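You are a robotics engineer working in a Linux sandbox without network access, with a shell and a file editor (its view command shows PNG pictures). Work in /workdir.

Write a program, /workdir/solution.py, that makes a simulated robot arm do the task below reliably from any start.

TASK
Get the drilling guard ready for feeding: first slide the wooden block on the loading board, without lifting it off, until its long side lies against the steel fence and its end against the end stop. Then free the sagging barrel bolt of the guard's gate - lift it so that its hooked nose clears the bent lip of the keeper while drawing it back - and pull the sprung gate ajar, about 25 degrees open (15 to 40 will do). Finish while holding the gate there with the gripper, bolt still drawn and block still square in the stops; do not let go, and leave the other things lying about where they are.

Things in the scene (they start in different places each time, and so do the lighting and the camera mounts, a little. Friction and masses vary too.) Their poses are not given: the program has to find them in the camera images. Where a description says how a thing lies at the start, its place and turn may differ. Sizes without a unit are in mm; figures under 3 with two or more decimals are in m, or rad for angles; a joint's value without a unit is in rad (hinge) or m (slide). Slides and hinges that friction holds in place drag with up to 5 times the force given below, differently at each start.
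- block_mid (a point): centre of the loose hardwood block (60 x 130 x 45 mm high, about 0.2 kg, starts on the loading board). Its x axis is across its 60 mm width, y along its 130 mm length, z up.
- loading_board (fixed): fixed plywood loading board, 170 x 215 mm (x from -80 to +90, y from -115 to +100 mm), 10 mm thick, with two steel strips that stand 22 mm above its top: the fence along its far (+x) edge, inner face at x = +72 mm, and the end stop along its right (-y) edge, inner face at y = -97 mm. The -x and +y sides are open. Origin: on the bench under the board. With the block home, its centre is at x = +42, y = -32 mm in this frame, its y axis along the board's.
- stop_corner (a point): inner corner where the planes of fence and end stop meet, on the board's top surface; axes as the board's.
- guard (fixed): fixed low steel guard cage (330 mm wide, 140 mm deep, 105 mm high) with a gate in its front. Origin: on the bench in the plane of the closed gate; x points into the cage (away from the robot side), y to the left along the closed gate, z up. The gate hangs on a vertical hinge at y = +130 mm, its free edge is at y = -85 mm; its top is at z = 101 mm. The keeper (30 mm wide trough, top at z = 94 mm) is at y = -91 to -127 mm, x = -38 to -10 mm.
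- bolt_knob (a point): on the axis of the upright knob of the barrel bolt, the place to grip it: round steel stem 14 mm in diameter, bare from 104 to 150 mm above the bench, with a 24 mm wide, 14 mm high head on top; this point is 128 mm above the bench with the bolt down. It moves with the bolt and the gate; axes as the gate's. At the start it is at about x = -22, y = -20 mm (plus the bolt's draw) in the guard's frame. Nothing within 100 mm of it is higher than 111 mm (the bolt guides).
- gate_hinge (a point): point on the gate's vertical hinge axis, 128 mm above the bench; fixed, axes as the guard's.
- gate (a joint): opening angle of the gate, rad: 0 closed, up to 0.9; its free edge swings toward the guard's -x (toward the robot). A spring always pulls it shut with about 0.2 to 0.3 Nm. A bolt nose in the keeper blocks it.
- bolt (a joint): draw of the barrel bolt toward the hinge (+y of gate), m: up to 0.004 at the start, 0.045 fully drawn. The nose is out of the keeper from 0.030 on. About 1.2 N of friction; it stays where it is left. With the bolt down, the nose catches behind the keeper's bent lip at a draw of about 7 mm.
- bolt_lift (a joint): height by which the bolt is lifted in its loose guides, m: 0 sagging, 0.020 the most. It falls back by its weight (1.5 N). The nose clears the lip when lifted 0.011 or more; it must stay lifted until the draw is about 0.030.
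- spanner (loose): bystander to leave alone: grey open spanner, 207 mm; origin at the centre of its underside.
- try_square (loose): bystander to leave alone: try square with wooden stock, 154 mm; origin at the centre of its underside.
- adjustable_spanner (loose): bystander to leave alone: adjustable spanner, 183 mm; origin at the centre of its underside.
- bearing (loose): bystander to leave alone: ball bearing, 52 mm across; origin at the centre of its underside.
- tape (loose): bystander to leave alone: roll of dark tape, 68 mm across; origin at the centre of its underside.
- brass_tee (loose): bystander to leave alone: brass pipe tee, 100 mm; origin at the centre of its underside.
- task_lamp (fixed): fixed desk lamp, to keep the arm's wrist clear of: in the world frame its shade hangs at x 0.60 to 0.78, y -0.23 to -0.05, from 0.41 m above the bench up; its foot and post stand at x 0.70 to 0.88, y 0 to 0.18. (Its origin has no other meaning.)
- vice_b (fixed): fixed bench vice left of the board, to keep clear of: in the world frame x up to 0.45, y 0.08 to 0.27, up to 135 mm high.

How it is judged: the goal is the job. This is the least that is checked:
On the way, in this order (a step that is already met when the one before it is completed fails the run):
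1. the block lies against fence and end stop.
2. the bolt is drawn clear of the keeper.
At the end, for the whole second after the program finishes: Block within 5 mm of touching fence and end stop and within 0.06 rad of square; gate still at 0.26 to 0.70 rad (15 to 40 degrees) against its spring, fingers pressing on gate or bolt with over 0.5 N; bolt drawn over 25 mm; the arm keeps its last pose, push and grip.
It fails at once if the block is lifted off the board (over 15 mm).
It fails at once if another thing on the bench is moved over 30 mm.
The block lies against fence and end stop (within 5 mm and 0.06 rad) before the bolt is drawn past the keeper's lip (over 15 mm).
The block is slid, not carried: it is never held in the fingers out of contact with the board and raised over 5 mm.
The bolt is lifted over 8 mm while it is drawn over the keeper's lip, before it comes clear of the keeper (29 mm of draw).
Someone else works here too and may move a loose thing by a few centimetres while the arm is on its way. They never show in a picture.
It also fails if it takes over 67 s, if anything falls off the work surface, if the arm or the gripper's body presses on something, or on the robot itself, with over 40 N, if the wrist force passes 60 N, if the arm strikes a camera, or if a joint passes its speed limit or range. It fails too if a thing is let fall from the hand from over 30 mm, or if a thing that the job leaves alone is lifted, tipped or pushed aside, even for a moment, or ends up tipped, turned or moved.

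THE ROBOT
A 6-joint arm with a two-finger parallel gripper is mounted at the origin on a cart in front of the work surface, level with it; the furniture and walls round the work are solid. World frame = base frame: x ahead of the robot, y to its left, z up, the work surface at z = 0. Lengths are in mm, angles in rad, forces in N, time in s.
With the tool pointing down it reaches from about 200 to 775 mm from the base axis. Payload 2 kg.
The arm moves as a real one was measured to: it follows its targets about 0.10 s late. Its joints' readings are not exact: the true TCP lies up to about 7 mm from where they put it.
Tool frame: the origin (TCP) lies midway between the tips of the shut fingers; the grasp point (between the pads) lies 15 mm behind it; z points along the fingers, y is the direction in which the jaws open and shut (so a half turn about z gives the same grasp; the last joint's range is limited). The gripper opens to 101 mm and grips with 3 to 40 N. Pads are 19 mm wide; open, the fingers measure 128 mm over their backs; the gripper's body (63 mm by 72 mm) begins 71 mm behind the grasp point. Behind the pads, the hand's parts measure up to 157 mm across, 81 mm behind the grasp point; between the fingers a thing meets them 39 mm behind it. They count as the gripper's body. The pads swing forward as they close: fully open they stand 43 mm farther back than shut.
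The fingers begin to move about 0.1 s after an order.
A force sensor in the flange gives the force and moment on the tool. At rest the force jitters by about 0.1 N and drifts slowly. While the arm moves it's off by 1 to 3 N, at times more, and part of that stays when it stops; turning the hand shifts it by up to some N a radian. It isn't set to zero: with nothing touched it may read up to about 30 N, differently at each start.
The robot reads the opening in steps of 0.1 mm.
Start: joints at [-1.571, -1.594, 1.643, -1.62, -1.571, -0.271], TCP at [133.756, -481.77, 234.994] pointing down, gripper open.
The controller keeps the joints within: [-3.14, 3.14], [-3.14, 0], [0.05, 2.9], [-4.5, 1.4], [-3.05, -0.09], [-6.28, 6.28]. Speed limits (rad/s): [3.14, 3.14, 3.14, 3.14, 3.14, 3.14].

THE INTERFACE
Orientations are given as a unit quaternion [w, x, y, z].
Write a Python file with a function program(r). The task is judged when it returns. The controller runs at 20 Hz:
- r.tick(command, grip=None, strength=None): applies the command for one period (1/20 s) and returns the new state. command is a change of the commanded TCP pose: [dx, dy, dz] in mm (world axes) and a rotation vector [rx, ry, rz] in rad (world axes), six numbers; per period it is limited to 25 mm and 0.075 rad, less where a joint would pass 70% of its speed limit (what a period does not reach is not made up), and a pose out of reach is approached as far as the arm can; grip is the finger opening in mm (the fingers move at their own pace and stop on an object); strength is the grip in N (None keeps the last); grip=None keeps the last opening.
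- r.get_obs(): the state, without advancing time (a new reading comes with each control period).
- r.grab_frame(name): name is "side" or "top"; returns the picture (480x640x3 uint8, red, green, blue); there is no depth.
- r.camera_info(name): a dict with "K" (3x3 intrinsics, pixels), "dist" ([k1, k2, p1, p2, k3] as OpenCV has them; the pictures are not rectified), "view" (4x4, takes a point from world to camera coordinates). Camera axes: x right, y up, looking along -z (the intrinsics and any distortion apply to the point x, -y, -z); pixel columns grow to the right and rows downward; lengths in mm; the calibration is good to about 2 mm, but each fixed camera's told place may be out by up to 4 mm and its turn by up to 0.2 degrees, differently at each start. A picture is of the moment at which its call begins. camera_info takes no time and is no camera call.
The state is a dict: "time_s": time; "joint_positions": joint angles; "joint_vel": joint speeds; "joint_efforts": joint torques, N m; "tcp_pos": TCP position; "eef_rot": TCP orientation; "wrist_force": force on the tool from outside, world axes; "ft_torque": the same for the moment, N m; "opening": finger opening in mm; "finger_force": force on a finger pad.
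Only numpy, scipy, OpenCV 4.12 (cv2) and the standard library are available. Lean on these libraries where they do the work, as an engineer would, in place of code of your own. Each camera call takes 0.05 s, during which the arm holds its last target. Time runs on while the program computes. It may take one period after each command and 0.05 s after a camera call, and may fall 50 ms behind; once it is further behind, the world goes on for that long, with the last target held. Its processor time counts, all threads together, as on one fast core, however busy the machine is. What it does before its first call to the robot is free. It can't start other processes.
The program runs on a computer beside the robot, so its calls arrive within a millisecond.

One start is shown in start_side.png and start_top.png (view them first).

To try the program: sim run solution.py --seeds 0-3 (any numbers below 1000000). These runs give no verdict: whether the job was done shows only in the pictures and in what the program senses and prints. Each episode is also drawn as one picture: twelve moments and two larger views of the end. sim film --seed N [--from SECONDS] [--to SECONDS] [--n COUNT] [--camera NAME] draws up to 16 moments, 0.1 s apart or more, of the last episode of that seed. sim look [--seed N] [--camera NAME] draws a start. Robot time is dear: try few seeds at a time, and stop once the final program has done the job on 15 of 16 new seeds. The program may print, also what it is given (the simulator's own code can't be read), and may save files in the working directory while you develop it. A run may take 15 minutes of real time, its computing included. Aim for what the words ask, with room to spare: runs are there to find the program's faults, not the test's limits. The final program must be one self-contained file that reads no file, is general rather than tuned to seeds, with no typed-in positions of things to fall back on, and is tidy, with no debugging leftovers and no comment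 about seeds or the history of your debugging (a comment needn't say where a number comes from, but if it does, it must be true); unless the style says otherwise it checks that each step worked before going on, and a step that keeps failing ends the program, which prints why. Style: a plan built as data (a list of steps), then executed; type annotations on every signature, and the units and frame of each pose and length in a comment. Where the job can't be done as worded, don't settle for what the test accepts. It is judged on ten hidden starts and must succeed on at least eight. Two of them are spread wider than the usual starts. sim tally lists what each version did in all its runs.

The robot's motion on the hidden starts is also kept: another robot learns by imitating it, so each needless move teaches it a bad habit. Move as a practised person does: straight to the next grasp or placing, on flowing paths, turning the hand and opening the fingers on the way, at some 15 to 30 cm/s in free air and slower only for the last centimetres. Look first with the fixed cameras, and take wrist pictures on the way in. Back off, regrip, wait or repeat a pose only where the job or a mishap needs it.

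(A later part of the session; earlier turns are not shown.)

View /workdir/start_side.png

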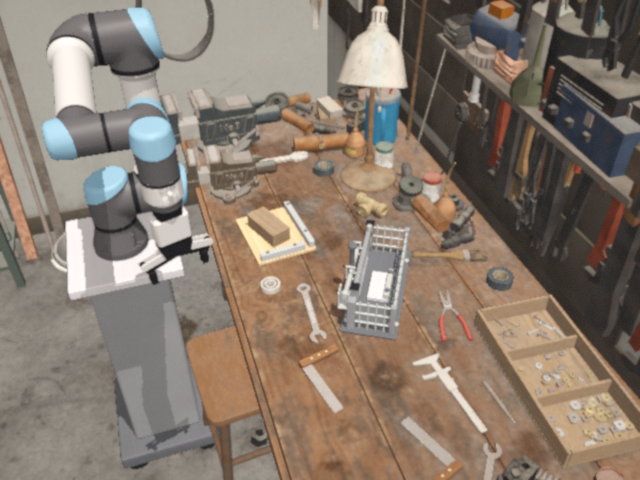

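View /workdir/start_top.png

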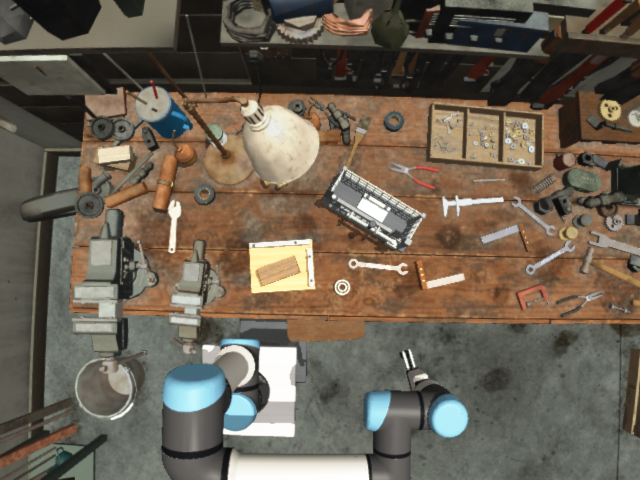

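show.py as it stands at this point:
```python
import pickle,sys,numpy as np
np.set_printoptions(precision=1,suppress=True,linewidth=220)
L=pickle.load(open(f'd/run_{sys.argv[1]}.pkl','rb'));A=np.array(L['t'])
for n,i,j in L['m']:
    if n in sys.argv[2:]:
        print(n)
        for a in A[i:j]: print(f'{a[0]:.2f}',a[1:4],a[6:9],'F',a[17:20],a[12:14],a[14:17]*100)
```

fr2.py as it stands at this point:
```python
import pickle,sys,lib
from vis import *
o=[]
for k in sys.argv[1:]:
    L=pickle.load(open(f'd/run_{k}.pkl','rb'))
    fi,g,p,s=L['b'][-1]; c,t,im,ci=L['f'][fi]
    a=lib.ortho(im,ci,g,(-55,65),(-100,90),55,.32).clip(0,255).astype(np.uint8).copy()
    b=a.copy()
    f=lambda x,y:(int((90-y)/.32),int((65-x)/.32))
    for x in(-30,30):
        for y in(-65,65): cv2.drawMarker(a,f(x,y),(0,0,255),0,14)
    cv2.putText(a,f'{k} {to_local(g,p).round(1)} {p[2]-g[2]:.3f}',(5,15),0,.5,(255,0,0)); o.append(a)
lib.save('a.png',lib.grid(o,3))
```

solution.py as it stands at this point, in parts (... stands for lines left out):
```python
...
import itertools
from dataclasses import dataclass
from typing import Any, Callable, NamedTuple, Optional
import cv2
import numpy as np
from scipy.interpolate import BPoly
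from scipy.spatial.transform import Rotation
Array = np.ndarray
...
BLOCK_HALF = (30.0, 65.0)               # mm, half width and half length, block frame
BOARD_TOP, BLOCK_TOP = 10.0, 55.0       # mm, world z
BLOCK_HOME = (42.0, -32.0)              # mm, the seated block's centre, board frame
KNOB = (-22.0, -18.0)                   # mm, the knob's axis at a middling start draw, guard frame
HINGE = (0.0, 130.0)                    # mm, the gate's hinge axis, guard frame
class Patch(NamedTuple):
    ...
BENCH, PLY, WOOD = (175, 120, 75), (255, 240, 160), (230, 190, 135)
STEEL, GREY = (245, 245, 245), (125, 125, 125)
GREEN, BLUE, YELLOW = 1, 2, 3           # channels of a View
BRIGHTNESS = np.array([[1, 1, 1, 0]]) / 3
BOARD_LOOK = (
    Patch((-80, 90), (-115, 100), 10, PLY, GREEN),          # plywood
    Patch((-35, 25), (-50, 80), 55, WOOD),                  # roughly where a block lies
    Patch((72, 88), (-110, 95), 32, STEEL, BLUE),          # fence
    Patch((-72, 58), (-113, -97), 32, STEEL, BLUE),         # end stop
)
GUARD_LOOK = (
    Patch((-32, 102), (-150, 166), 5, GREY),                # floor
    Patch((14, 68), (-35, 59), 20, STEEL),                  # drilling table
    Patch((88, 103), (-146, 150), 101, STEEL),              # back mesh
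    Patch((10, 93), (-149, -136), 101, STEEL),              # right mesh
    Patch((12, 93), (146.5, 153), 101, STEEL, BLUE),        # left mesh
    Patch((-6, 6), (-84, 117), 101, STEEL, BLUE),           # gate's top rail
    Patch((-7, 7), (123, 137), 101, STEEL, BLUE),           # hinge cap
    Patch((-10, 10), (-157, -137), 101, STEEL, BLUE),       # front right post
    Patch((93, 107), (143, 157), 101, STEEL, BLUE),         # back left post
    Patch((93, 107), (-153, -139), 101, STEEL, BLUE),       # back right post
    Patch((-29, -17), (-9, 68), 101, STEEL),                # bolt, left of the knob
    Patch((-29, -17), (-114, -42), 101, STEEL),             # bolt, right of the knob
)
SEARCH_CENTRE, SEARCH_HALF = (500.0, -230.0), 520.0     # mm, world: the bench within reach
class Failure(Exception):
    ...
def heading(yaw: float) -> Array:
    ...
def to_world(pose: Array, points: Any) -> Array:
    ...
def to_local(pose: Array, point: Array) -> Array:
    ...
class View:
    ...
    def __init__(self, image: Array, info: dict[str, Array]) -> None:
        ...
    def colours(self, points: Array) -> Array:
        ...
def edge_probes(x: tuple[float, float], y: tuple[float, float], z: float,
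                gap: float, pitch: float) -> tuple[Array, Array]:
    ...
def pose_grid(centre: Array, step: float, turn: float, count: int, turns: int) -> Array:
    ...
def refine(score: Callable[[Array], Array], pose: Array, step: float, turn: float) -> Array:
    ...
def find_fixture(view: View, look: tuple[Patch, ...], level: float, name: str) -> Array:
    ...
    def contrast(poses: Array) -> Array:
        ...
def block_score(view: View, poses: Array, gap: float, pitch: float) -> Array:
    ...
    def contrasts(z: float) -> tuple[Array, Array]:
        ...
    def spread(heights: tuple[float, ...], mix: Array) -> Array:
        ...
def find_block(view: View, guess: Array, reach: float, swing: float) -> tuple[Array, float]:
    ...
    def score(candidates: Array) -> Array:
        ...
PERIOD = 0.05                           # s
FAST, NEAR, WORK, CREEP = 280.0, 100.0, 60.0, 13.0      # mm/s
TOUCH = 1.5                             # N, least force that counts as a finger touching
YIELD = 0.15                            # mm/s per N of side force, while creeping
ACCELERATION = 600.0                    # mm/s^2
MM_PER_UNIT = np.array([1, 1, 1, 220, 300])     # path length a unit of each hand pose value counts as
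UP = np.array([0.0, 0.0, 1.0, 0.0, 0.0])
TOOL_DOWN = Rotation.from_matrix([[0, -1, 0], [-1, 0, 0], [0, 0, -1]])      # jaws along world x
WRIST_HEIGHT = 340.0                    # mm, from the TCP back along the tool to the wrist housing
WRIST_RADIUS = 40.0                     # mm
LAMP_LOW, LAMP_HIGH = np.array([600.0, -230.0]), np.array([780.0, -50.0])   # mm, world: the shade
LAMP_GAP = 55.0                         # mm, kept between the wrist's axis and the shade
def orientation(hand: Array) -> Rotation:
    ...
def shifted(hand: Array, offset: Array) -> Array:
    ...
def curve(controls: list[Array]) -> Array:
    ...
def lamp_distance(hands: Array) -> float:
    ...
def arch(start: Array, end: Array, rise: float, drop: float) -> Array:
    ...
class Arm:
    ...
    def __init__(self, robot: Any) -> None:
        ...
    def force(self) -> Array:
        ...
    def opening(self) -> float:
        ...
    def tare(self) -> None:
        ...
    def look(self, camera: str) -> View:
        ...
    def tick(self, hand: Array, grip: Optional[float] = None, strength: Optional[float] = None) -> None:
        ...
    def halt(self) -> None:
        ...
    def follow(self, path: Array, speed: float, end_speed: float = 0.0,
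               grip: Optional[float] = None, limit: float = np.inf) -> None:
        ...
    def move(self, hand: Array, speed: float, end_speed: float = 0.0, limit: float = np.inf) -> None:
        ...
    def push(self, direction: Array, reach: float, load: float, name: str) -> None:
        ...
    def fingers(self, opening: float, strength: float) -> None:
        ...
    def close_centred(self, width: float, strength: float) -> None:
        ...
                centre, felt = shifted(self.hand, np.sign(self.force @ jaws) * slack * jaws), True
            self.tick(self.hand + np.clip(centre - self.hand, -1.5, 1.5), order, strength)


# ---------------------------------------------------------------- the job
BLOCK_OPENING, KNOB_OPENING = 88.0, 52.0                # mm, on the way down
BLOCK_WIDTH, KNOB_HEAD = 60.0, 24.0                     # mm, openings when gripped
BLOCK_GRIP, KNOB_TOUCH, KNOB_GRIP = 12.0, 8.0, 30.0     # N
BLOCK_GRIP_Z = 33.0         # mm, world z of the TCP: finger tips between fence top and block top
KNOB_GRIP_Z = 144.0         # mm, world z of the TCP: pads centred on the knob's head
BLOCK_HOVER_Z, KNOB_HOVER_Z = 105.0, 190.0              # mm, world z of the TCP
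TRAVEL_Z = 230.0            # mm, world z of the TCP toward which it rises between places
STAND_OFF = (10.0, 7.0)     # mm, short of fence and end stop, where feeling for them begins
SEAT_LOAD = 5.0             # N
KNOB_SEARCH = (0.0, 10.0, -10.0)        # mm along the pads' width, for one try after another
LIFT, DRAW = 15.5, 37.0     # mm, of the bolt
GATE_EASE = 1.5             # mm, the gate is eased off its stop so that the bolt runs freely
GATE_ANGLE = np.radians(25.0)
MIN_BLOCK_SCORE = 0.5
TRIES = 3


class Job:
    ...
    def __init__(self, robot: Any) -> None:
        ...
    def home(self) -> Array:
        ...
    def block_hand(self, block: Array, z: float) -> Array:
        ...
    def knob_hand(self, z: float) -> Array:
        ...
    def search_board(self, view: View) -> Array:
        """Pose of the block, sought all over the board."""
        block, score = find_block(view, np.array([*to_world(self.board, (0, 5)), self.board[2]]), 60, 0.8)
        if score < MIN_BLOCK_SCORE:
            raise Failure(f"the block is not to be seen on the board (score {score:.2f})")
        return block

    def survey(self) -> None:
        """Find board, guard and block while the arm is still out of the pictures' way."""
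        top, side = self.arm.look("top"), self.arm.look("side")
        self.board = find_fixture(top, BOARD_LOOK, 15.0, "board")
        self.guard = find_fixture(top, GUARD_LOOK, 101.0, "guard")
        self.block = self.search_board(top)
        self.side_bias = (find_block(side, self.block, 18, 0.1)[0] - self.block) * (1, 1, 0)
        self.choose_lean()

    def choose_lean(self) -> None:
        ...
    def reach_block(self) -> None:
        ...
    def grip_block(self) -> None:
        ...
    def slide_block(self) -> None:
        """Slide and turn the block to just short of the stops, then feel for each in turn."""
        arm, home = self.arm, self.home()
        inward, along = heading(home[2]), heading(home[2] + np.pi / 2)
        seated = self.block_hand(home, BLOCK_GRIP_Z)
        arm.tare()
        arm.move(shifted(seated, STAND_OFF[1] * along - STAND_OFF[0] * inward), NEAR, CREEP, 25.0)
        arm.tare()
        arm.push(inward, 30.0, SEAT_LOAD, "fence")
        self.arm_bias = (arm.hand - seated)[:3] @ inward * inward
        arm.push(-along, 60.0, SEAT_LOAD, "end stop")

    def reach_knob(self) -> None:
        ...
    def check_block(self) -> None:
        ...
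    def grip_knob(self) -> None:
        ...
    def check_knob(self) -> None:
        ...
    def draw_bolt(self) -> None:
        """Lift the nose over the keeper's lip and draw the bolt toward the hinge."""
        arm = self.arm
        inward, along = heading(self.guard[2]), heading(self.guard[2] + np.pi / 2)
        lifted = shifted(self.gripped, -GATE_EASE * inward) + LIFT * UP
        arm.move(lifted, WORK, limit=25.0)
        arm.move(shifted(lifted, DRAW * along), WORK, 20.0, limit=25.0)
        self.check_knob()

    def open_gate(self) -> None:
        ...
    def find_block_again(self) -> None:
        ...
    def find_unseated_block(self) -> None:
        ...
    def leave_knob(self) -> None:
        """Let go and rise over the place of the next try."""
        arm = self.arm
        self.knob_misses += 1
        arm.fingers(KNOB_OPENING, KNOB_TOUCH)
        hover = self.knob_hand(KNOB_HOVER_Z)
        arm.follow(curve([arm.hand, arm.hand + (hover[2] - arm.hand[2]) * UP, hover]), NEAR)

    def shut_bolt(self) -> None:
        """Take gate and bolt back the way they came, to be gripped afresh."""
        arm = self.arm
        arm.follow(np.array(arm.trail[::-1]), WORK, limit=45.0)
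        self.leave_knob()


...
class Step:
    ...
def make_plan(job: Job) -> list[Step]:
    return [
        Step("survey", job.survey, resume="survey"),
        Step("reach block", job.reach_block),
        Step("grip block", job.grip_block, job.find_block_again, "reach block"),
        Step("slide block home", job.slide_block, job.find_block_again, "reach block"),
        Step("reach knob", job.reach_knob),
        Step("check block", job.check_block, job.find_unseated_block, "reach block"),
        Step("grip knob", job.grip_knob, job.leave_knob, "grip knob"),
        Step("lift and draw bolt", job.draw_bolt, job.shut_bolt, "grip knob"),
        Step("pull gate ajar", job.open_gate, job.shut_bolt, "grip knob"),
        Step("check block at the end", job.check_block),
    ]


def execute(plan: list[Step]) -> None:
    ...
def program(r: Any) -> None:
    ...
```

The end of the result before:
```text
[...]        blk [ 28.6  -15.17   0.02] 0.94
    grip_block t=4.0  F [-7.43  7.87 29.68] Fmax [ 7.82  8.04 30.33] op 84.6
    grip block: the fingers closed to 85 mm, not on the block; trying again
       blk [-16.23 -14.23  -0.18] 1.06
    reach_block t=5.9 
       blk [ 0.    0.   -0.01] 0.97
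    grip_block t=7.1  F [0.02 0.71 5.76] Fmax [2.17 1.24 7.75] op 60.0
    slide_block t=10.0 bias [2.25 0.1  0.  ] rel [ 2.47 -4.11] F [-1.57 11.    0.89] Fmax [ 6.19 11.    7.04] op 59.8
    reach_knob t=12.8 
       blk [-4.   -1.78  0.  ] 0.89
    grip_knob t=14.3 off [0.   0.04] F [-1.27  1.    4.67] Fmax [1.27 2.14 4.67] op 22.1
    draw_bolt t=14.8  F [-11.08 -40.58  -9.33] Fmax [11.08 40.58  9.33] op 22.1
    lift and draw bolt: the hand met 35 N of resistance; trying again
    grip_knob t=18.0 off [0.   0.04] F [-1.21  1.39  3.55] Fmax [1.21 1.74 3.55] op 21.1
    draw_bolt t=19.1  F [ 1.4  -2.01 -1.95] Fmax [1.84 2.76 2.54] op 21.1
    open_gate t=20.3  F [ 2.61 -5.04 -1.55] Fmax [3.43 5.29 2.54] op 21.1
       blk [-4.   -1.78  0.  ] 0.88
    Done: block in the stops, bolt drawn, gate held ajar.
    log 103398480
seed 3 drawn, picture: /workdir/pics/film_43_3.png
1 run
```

```bash
cd /workdir; python3 show.py 108023044 slide_block | tail -36; python3 show.py 108023044 grip_knob | tail -22; python3 fr2.py 108023044 99570429 103398480
```

View /workdir/a.png

```text
5.54 [535.7 -26.5  33. ] [534.7 -26.8  33.4] F [-1.1 -1.4  1.2] [59.7 12.3] [-7.3 80.8  1.6]
5.59 [536.4 -26.4  33. ] [535.4 -26.7  33.4] F [-1.1 -1.2  0.8] [59.7 12.3] [-10.6  79.1   0.2]
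5.64 [537.  -26.2  33. ] [536.  -26.6  33.4] F [-1.  -1.1  0.7] [59.7 12.3] [-13.6  79.6   1.4]
5.69 [537.7 -26.1  33. ] [536.7 -26.5  33.4] F [-1.2 -1.5  1. ] [59.7 12.3] [-13.6  79.1   0.5]
5.74 [538.3 -26.   33. ] [537.3 -26.4  33.4] F [-1.  -1.4  1.1] [59.7 12.3] [-13.   80.1   1.1]
5.79 [538.9 -25.9  33. ] [537.9 -26.3  33.4] F [-1.4 -1.3  1.4] [59.7 12.3] [-14.   80.    2.8]
5.84 [539.6 -25.8  33. ] [538.6 -26.2  33.4] F [-1.3 -1.6  1.1] [59.7 12.3] [-15.1  80.6   2.6]
5.89 [540.2 -25.7  33. ] [539.2 -26.   33.4] F [-1.2 -1.3  1.3] [59.7 12.3] [-12.2  79.3   0.8]
5.94 [540.9 -25.6  33. ] [539.9 -26.   33.4] F [-1.5 -1.4  1.5] [59.7 12.3] [-14.2  80.7  -0.5]
5.99 [541.5 -25.5  33. ] [540.5 -25.8  33.4] F [-1.6 -1.4  1.4] [59.7 12.3] [-13.1  80.    2.2]
6.04 [542.2 -25.4  33. ] [541.1 -25.7  33.4] F [-1.3 -1.7  1.5] [59.7 12.3] [-14.2  78.6   1. ]
6.09 [542.8 -25.3  33. ] [541.8 -25.6  33.4] F [-1.4 -1.4  1.8] [59.7 12.3] [-14.   79.9   1.1]
6.14 [543.4 -25.1  33. ] [542.4 -25.5  33.4] F [-1.6 -1.6  1.2] [59.7 12.3] [-15.4  80.7   0.8]
6.19 [544.1 -25.   33. ] [543.1 -25.4  33.4] F [-0.8 -1.   1.4] [59.7 12.3] [-14.6  81.7   2.3]
6.24 [544.7 -24.9  33. ] [543.7 -25.3  33.4] F [-1.2 -1.1  1.5] [59.7 12.3] [-15.3  81.8   2.5]
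6.29 [545.4 -24.8  33. ] [544.4 -25.2  33.4] F [-1.5 -1.1  1.3] [59.7 12.3] [-14.4  81.7   1.5]
6.34 [546.  -24.7  33. ] [545.  -25.1  33.4] F [-1.7 -1.7  1.6] [59.7 12.3] [-13.4  81.9   2.8]
6.39 [546.6 -24.6  33. ] [545.4 -25.   33.4] F [-6.6 -1.   5.1] [59.7 12.4] [  3.  250.1 -19.2]
6.44 [545.4 -25.   33.4] [545.7 -24.9  33.4] F [-8.1 -0.4  6.9] [59.7 12.3] [  7.8 323.2 -28.7]
6.49 [545.5 -25.6  33.4] [545.6 -25.   33.4] F [-2.2 -0.1 -1.8] [59.7 11.5] [ 13.4 121.4 -29.5]
6.54 [545.6 -26.3  33.4] [545.5 -25.1  33.4] F [-0.6  1.  -2.8] [59.7 12. ] [ 50.2  75.6 -10.3]
6.59 [545.7 -26.9  33.4] [545.5 -25.6  33.4] F [ 0.6  0.  -3.8] [59.7 12.4] [36.4 42.7 -3.3]
6.64 [545.8 -27.5  33.4] [545.6 -26.2  33.5] F [ 1.   0.7 -3.7] [59.7 12.4] [33.3 36.5 -1.6]
6.69 [546.  -28.2  33.4] [545.7 -26.8  33.4] F [ 0.9  0.7 -3.6] [59.7 12.4] [34.3 38.1 -1.7]
6.74 [546.1 -28.8  33.4] [545.8 -27.5  33.4] F [ 1.   1.  -3.5] [59.7 12.4] [35.8 40.  -3.3]
6.79 [546.2 -29.4  33.4] [546.  -28.1  33.4] F [ 1.  1. -4.] [59.7 12.4] [35.7 41.4 -5.2]
6.84 [546.3 -30.1  33.4] [546.1 -28.8  33.4] F [ 0.3  0.6 -3.7] [59.7 12.4] [37.1 46.9 -4.9]
6.89 [546.5 -30.7  33.4] [546.2 -29.4  33.4] F [ 0.2  0.6 -3.5] [59.7 12.4] [37.5 51.  -5.3]
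6.94 [546.6 -31.4  33.4] [546.3 -30.   33.4] F [ 0.1  0.4 -3. ] [59.7 12.4] [40.2 55.4 -6.1]
6.99 [546.7 -32.   33.4] [546.4 -30.7  33.4] F [-0.4  0.7 -3. ] [59.7 12.4] [39.9 57.  -6.8]
7.04 [546.8 -32.6  33.4] [546.5 -31.3  33.4] F [ 0.5  1.1 -3.2] [59.7 12.4] [41.3 58.8 -5.2]
7.09 [546.9 -33.3  33.4] [546.6 -31.9  33.4] F [-0.1  0.4 -3.1] [59.7 12.4] [40.6 61.1 -7.4]
7.14 [547.1 -33.9  33.4] [546.8 -32.6  33.4] F [ 0.2  0.9 -2.7] [59.7 12.4] [42.1 62.7 -7.5]
7.19 [547.2 -34.6  33.4] [546.9 -33.2  33.4] F [ 0.2  0.6 -2.9] [59.7 12.4] [42.  65.5 -7.5]
7.24 [547.3 -35.2  33.4] [547.  -33.6  33.4] F [-1.7  5.9  0.2] [59.7 12.6] [199.5 121.4 -18.7]
7.29 [547.  -33.6  33.4] [547.  -33.6  33.4] F [-2.1  8.1  1.6] [59.7 12.7] [263.8 150.9 -29.8]
10.79 [ 398.5 -457.9  144.6] [ 398.5 -457.8  150.1] F [ 1.4  0.8 -0.1] [52.  0.] [-0.6  2.9  8.7]
10.84 [ 398.5 -457.9  144. ] [ 398.4 -457.7  146.9] F [ 1.2  1.2 -0.5] [52.  0.] [-0.8  3.2  9.4]
10.89 [ 398.5 -457.9  144. ] [ 398.4 -457.8  145.1] F [ 0.  -0.4  0.5] [52.  0.] [-2.8  1.6  9.5]
10.94 [ 398.5 -457.9  144. ] [ 398.4 -457.8  144.3] F [0.2 0.4 0.4] [52.  0.] [-2.2  2.8  9.1]
10.99 [ 398.5 -457.9  144. ] [ 398.5 -457.8  144. ] F [ 0.1 -0.2 -0.2] [52.  0.] [-2.2  1.6  9.7]
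11.04 [ 398.5 -457.9  144. ] [ 398.5 -457.8  144. ] F [-0.2  0.   0.2] [50.  0.] [-3.6  2.4 10.9]
11.09 [ 398.5 -457.9  144. ] [ 398.5 -457.8  144. ] F [-0.1  0.2 -0.1] [48.1  0. ] [-1.   2.8  9.9]
11.14 [ 398.5 -457.9  144. ] [ 398.5 -457.8  144. ] F [-0.6 -0.1  0.2] [46.1  0. ] [-1.4  0.  10.5]
11.19 [ 398.5 -457.9  144. ] [ 398.5 -457.9  144. ] F [-0.3 -0.1  0.3] [44.  0.] [-0.8  3.3 10.4]
11.24 [ 398.5 -457.9  144. ] [ 398.5 -457.8  144. ] F [-0.6 -0.3  0.1] [42.1  0. ] [-0.   3.3 10.2]
11.29 [ 398.5 -457.9  144. ] [ 398.5 -457.9  144. ] F [-0.3 -0.   0. ] [40.1  0. ] [-1.   4.2  8.6]
11.34 [ 398.5 -457.9  144. ] [ 398.5 -457.8  144. ] F [-0.4 -0.4 -0.1] [38.  0.] [-1.3  2.5  9.4]
11.39 [ 398.5 -457.9  144. ] [ 398.5 -458.1  144.1] F [-0.7 -2.1  1.2] [36.1  0.9] [-65.4  -0.3   9.8]
11.44 [ 399.6 -459.4  144. ] [ 398.6 -458.4  144.3] F [-0.4 -2.6  2.2] [34.2  1.4] [-89.8  -6.4  10.3]
11.49 [ 399.6 -460.9  144. ] [ 399.1 -459.1  144.4] F [-0.9 -1.5  1.2] [32.2  0.5] [-37.7   8.7   9.3]
11.54 [ 399.6 -462.4  144. ] [ 399.4 -460.2  144.4] F [-0.9 -0.7  0.2] [30.1  0. ] [-1.1  0.7  8.8]
11.59 [ 399.6 -463.8  144. ] [ 399.5 -461.3  144.2] F [-0.   0.2 -0.1] [28.1  0. ] [-1.5  0.5 10.9]
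11.64 [ 399.6 -463.8  144. ] [ 399.6 -462.5  144. ] F [-0.3 -0.1 -0.2] [26.1  0. ] [-5.2  2.9 10.6]
11.69 [ 399.6 -463.8  144. ] [ 399.6 -463.3  144. ] F [-0.2 -0.5 -0.1] [24.1  0.2] [-0.   4.2  8.5]
11.74 [ 399.6 -463.8  144. ] [ 399.7 -463.5  144.1] F [-0.6  2.6  2.6] [23.1  8.6] [101.8  10.7   9.1]
11.79 [ 399.6 -463.8  144. ] [ 399.7 -463.5  144.1] F [-0.7  2.8  2.6] [23.1  8.6] [103.   13.9   8.3]
11.84 [ 399.6 -463.8  144. ] [ 399.7 -463.6  144.3] F [-1.2  2.6  4. ] [22.  30.2] [93.3 22.3  7.7]
```

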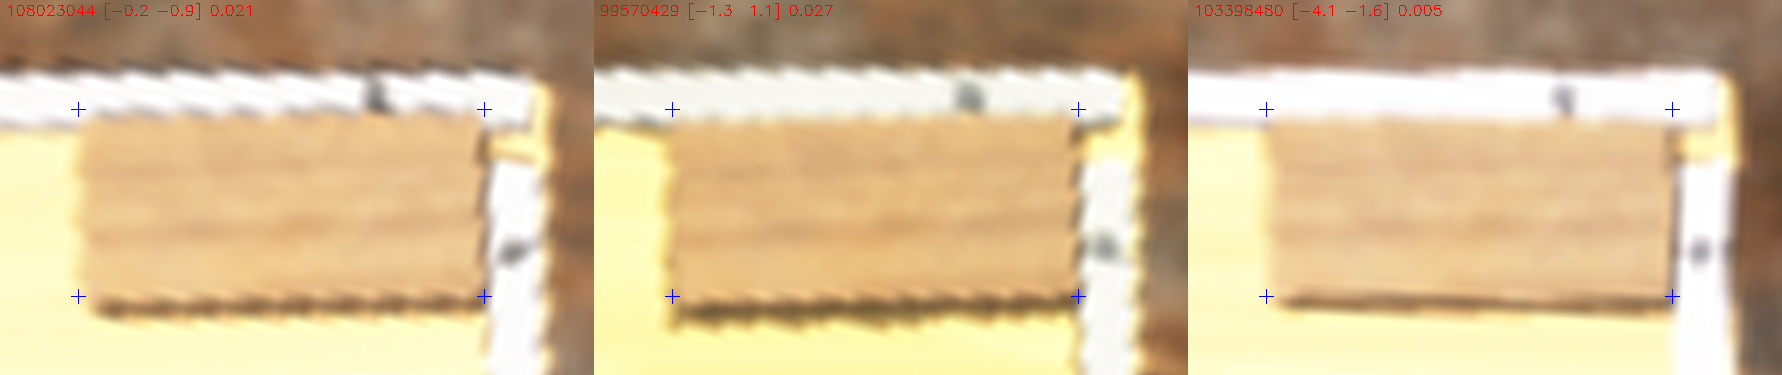

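```bash
cd /workdir; python3 - <<'E'
s=open('solution.py').read()
def rep(a,b):
    global s
    assert s.count(a)==1,a
    s=s.replace(a,b)
rep("SEAT_LOAD = 5.0             # N\n","FENCE_LOAD = 13.0           # N, enough to turn the block square between the pads\nSTOP_LOAD = 5.0             # N\n")
rep('30.0, SEAT_LOAD','30.0, FENCE_LOAD'); rep('60.0, SEAT_LOAD','60.0, STOP_LOAD')
rep("= 12.0, 8.0, 30.0 ","= 10.0, 8.0, 30.0 ")
rep("(find_block(side, self.block, 18, 0.1)[0] - self.block) * (1, 1, 0)","find_block(side, self.block, 18, 0.1)[0] - self.block")
rep('''        block, score = find_block(view, np.array([*to_world(self.board, (0, 5)), self.board[2]]), 60, 0.8)
''','''        middle = np.array([*to_world(self.board, (0, 5)), self.board[2]])
        block, score = find_block(view, middle, 60, 0.8)
''')
rep('''        """Let go and rise over the place of the next try."""
        arm = self.arm
        self.knob_misses += 1
''','''        """Let go and rise over the place of the next try."""
        arm = self.arm
''')
rep('''    def shut_bolt(self)''','''    def seek_knob(self) -> None:
        """After a miss, make the next try a little to one side."""
        self.knob_misses += 1
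        self.leave_knob()

    def shut_bolt(self)''')
rep('job.grip_knob, job.leave_knob','job.grip_knob, job.seek_knob')
s=s.replace("limit=25.0","limit=JAM")
rep("GATE_EASE =","JAM = 18.0                  # N, more than a free bolt or gate takes\nGATE_EASE =")
open('solution.py','w').write(s)
E
cat > inj3.py <<'E'

_s=Job.survey
def _sv(s):
    _s(s); d=np.array([0,0,.1 if s.board[2]>0 else -.1]); s.block=s.block+d; s.side_bias=s.side_bias-d
Job.survey=_sv
E
cat solution.py inj3.py dbg.py > dev.py; sim run dev.py --seeds 1,14,10,2 | tee o.txt | grep -v 'reach_\|drawn'; python3 fr2.py $(grep ' log ' o.txt | awk '{print $2}') 99570429 99570429;  python3 show.py 108023044 slide_block | tail -28
```

View /workdir/a.png

```text
seed 1: ran (15.31 s, 0.56 s of it while the program computed)
  peaks (forces smoothed over 0.04 s; joint_speed as a share of its limit): {'wrist_N': 27.72, 'joint_speed': 0.23}
  printed:
       blk [-1.6   2.5   0.14] 0.83
       blk [ 6.45 -6.9  -0.05] 1.53
    survey t=0.0 board [457.53 -29.78   0.22] guard [ 484.8  -401.17    0.32] blk [-1.01  7.79] lean 0
       blk [-0.23  0.23  0.01] 1.31
    grip_block t=4.3  F [-2.12  0.43  6.27] Fmax [2.58 0.88 7.2 ] op 61.1
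    slide_block t=7.3 bias [3.94 0.9  0.  ] rel [ 3.56 -2.31] F [-4.01  9.76  2.73] Fmax [19.25  9.76 14.22] op 59.8
       blk [-0.6   1.27  0.01] 0.84
    grip_knob t=11.7 off [-0.   -8.06] F [0.13 1.78 3.97] Fmax [0.72 2.56 3.97] op 22.0
    draw_bolt t=12.7  F [ 3.74 -1.57 -0.9 ] Fmax [4.18 2.55 2.61] op 22.0
    open_gate t=14.0  F [ 2.47 -0.75 -1.78] Fmax [4.79 2.08 2.23] op 22.0
       blk [-0.6   1.27  0.01] 0.84
    log 99570429
seed 14: ran (15.54 s, 0.49 s of it while the program computed)
  peaks (forces smoothed over 0.04 s; joint_speed as a share of its limit): {'wrist_N': 25.14, 'joint_speed': 0.23}
  printed:
       blk [-2.6  -8.    0.14] 0.83
       blk [ 0.38 -3.47 -0.01] 1.18
    survey t=0.0 board [496.54  -8.27   0.18] guard [ 418.91 -442.28   -0.08] blk [-4.01 -2.39] lean 0
       blk [ 0.    0.45 -0.01] 0.84
    grip_block t=4.4  F [-1.63  0.25  6.16] Fmax [2.51 1.35 7.73] op 60.9
    slide_block t=7.3 bias [4.18 0.77 0.  ] rel [ 3.83 -2.65] F [-2.46  7.3   0.34] Fmax [16.63  7.3  12.04] op 59.8
       blk [ 0.88 -0.73  0.  ] 0.92
    grip_knob t=11.9 off [-0.   -6.04] F [-0.66  2.58  4.05] Fmax [1.62 3.06 4.05] op 22.0
    draw_bolt t=12.9  F [ 2.23 -3.43 -1.44] Fmax [2.82 4.64 2.53] op 22.0
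    open_gate t=14.2  F [ 2.46 -5.21 -1.75] Fmax [3.43 6.09 2.25] op 22.0
       blk [ 0.88 -0.88 -0.01] 0.92
    log 108023044
seed 10: ran (15.03 s, 0.38 s of it while the program computed)
  peaks (forces smoothed over 0.04 s; joint_speed as a share of its limit): {'wrist_N': 28.13, 'joint_speed': 0.44}
  printed:
       blk [-14.88  11.4    0.12] 0.81
       blk [-0.38  8.53  0.01] 0.98
    survey t=0.0 board [558.33 -52.    -0.18] guard [ 556.75 -381.65    0.03] blk [-16.65  13.61] lean 18
       blk [-0.45  0.15  0.01] 0.84
    grip_block t=4.3  F [-1.83  2.31  7.02] Fmax [4.77 2.71 8.58] op 61.0
    slide_block t=7.0 bias [ 3.47 -0.62  0.  ] rel [3.15 0.42] F [ 0.2   8.26 -1.39] Fmax [18.81  8.26 11.56] op 59.8
       blk [-3.62 -1.1  -0.  ] 0.85
    grip_knob t=11.4 off [-0.   -2.12] F [-1.44  2.8   8.57] Fmax [1.44 4.25 8.57] op 22.0
    draw_bolt t=12.4  F [ 2.72 -4.76 -0.9 ] Fmax [3.   5.88 6.89] op 22.0
    open_gate t=13.7  F [ 1.43 -5.12 -1.15] Fmax [3.58 5.52 1.79] op 22.0
       blk [-3.4  -0.88  0.  ] 0.85
    log 111851822
seed 2: ran (15.1 s, 0.45 s of it while the program computed)
  peaks (forces smoothed over 0.04 s; joint_speed as a share of its limit): {'wrist_N': 30.24, 'joint_speed': 0.35}
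  printed:
       blk [-2.83 -0.6  -0.26] 0.73
       blk [-1.62  8.38 -0.01] 1.28
    survey t=0.0 board [447.15 -41.76  -0.2 ] guard [ 439.02 -431.97   -0.59] blk [-2.64  3.84] lean 0
       blk [1.62 2.75 0.01] 1.22
    grip_block t=4.2  F [-2.06  0.4   6.24] Fmax [2.72 1.49 8.14] op 60.9
    slide_block t=7.1 bias [ 0.61 -0.13  0.  ] rel [ 0.16 -0.07] F [ 0.82  8.46 -0.99] Fmax [18.58  8.46 14.56] op 59.8
       blk [-2.   -0.6   0.03] 0.77
    grip_knob t=11.4 off [ 0.   -3.04] F [-0.61  2.05  5.44] Fmax [0.7  2.05 5.44] op 22.1
    draw_bolt t=12.5  F [ 1.98 -3.45 -2.31] Fmax [3.32 3.45 3.76] op 22.1
    open_gate t=13.8  F [ 1.42 -3.52 -1.58] Fmax [2.44 4.01 2.89] op 22.1
       blk [-2.   -0.6   0.03] 0.76
    log 104399778
4 run
5.99 [542.8 -25.2  33. ] [541.8 -25.6  33.5] F [-1.3 -1.4  0.6] [60.8  9.2] [-12.5  84.7   0.8]
6.04 [543.4 -25.1  33. ] [542.5 -25.5  33.5] F [-1.1 -1.7  0.7] [60.8  9.2] [-12.3  85.7   0.7]
6.09 [544.1 -25.   33. ] [543.  -25.5  33.4] F [-3.1 -2.9  0.8] [60.8  8.2] [-65.6 157.2  12.1]
6.14 [544.7 -24.9  33. ] [543.4 -25.5  33.3] F [-4.8 -3.8  1.8] [60.8  7.2] [-95.2 225.6  16.8]
6.19 [545.4 -24.8  33. ] [544.  -25.5  33.3] F [-4.1 -2.8  2.7] [60.6  7.4] [-92.2 234.8  19. ]
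6.24 [546.  -24.7  33. ] [544.6 -25.5  33.3] F [-4.3 -3.4  2.3] [60.4  7.2] [-99.2 229.7  17.7]
6.29 [546.6 -24.6  33. ] [545.2 -25.4  33.4] F [-4.9 -3.8  2.4] [60.2  7.3] [-111.6  240.3   21.5]
6.34 [547.3 -24.5  33. ] [545.9 -25.3  33.4] F [-5.  -4.1  2.3] [60.1  7.3] [-102.1  235.1   19.1]
6.39 [547.9 -24.4  33. ] [546.5 -25.2  33.4] F [-5.3 -4.5  3. ] [60.   7.4] [-116.9  257.9   21.5]
6.44 [548.6 -24.3  33. ] [546.7 -25.2  33.3] F [-14.   -4.6  10.5] [60.   9.3] [-131.9  552.1    5.2]
6.49 [546.7 -25.2  33.3] [546.8 -25.2  33.3] F [-16.6  -4.   12. ] [60.  10.2] [-119.8  645.6    3.4]
6.54 [546.7 -25.9  33.3] [546.6 -25.4  33.3] F [-7.2 -2.3  1.5] [60.   7.6] [-61.4 322.1   0.1]
6.59 [546.8 -26.5  33.3] [546.5 -25.5  33.4] F [-3.2  0.9 -0.9] [59.8  9.1] [ 51.3 206.7  -7.6]
6.64 [546.9 -27.2  33.3] [546.5 -25.8  33.4] F [-2.1  2.1 -1.4] [59.8  9.1] [ 68.  167.4 -10.6]
6.69 [547.  -27.8  33.3] [546.6 -26.4  33.4] F [-1.4  1.8 -2. ] [59.8  9.1] [ 60.2 142.4 -11.7]
6.74 [547.1 -28.5  33.3] [546.7 -27.   33.4] F [-1.1  2.  -2. ] [59.8  9.1] [ 58.7 133.9 -13. ]
6.79 [547.2 -29.1  33.3] [546.8 -27.7  33.4] F [-1.   2.1 -2.5] [59.8  9.1] [ 59.5 134.4 -12.2]
6.84 [547.3 -29.7  33.3] [546.9 -28.3  33.4] F [-1.5  1.6 -2.3] [59.8  9.1] [ 59.3 135.2 -12.5]
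6.89 [547.4 -30.4  33.3] [547.  -29.   33.4] F [-1.5  1.6 -2.2] [59.8  9.1] [ 61.6 136.6 -12.5]
6.94 [547.5 -31.   33.3] [547.1 -29.6  33.4] F [-1.6  1.4 -1.8] [59.8  9.1] [ 60.6 135.8 -13. ]
6.99 [547.6 -31.7  33.3] [547.2 -30.2  33.4] F [-1.9  1.6 -1.8] [59.8  9.1] [ 62.1 133.9 -11.4]
7.04 [547.7 -32.3  33.3] [547.4 -30.9  33.4] F [-0.9  2.1 -2.1] [59.8  9.1] [ 60.2 134.6 -12.9]
7.09 [547.8 -32.9  33.3] [547.5 -31.5  33.4] F [-1.4  1.3 -2.1] [59.8  9.1] [ 60.8 132.7 -12.5]
7.14 [548.  -33.6  33.3] [547.6 -32.2  33.4] F [-1.   1.8 -1.8] [59.8  9.1] [ 60.5 132.9 -12.2]
7.19 [548.1 -34.2  33.3] [547.7 -32.8  33.4] F [-1.   1.5 -2. ] [59.8  9.1] [ 61.5 133.5 -11.5]
7.24 [548.2 -34.9  33.3] [547.8 -33.4  33.4] F [-1.2  1.9 -1.9] [59.8  9.1] [ 60.6 135.6 -13.4]
7.29 [548.3 -35.5  33.3] [547.9 -34.   33.4] F [-1.8  5.8 -0.7] [59.8  9.2] [177.3 161.8 -12.9]
7.34 [547.9 -34.   33.4] [547.9 -34.1  33.4] F [-2.5  7.3  0.3] [59.8  9.3] [234.8 171.6  -9.3]
```

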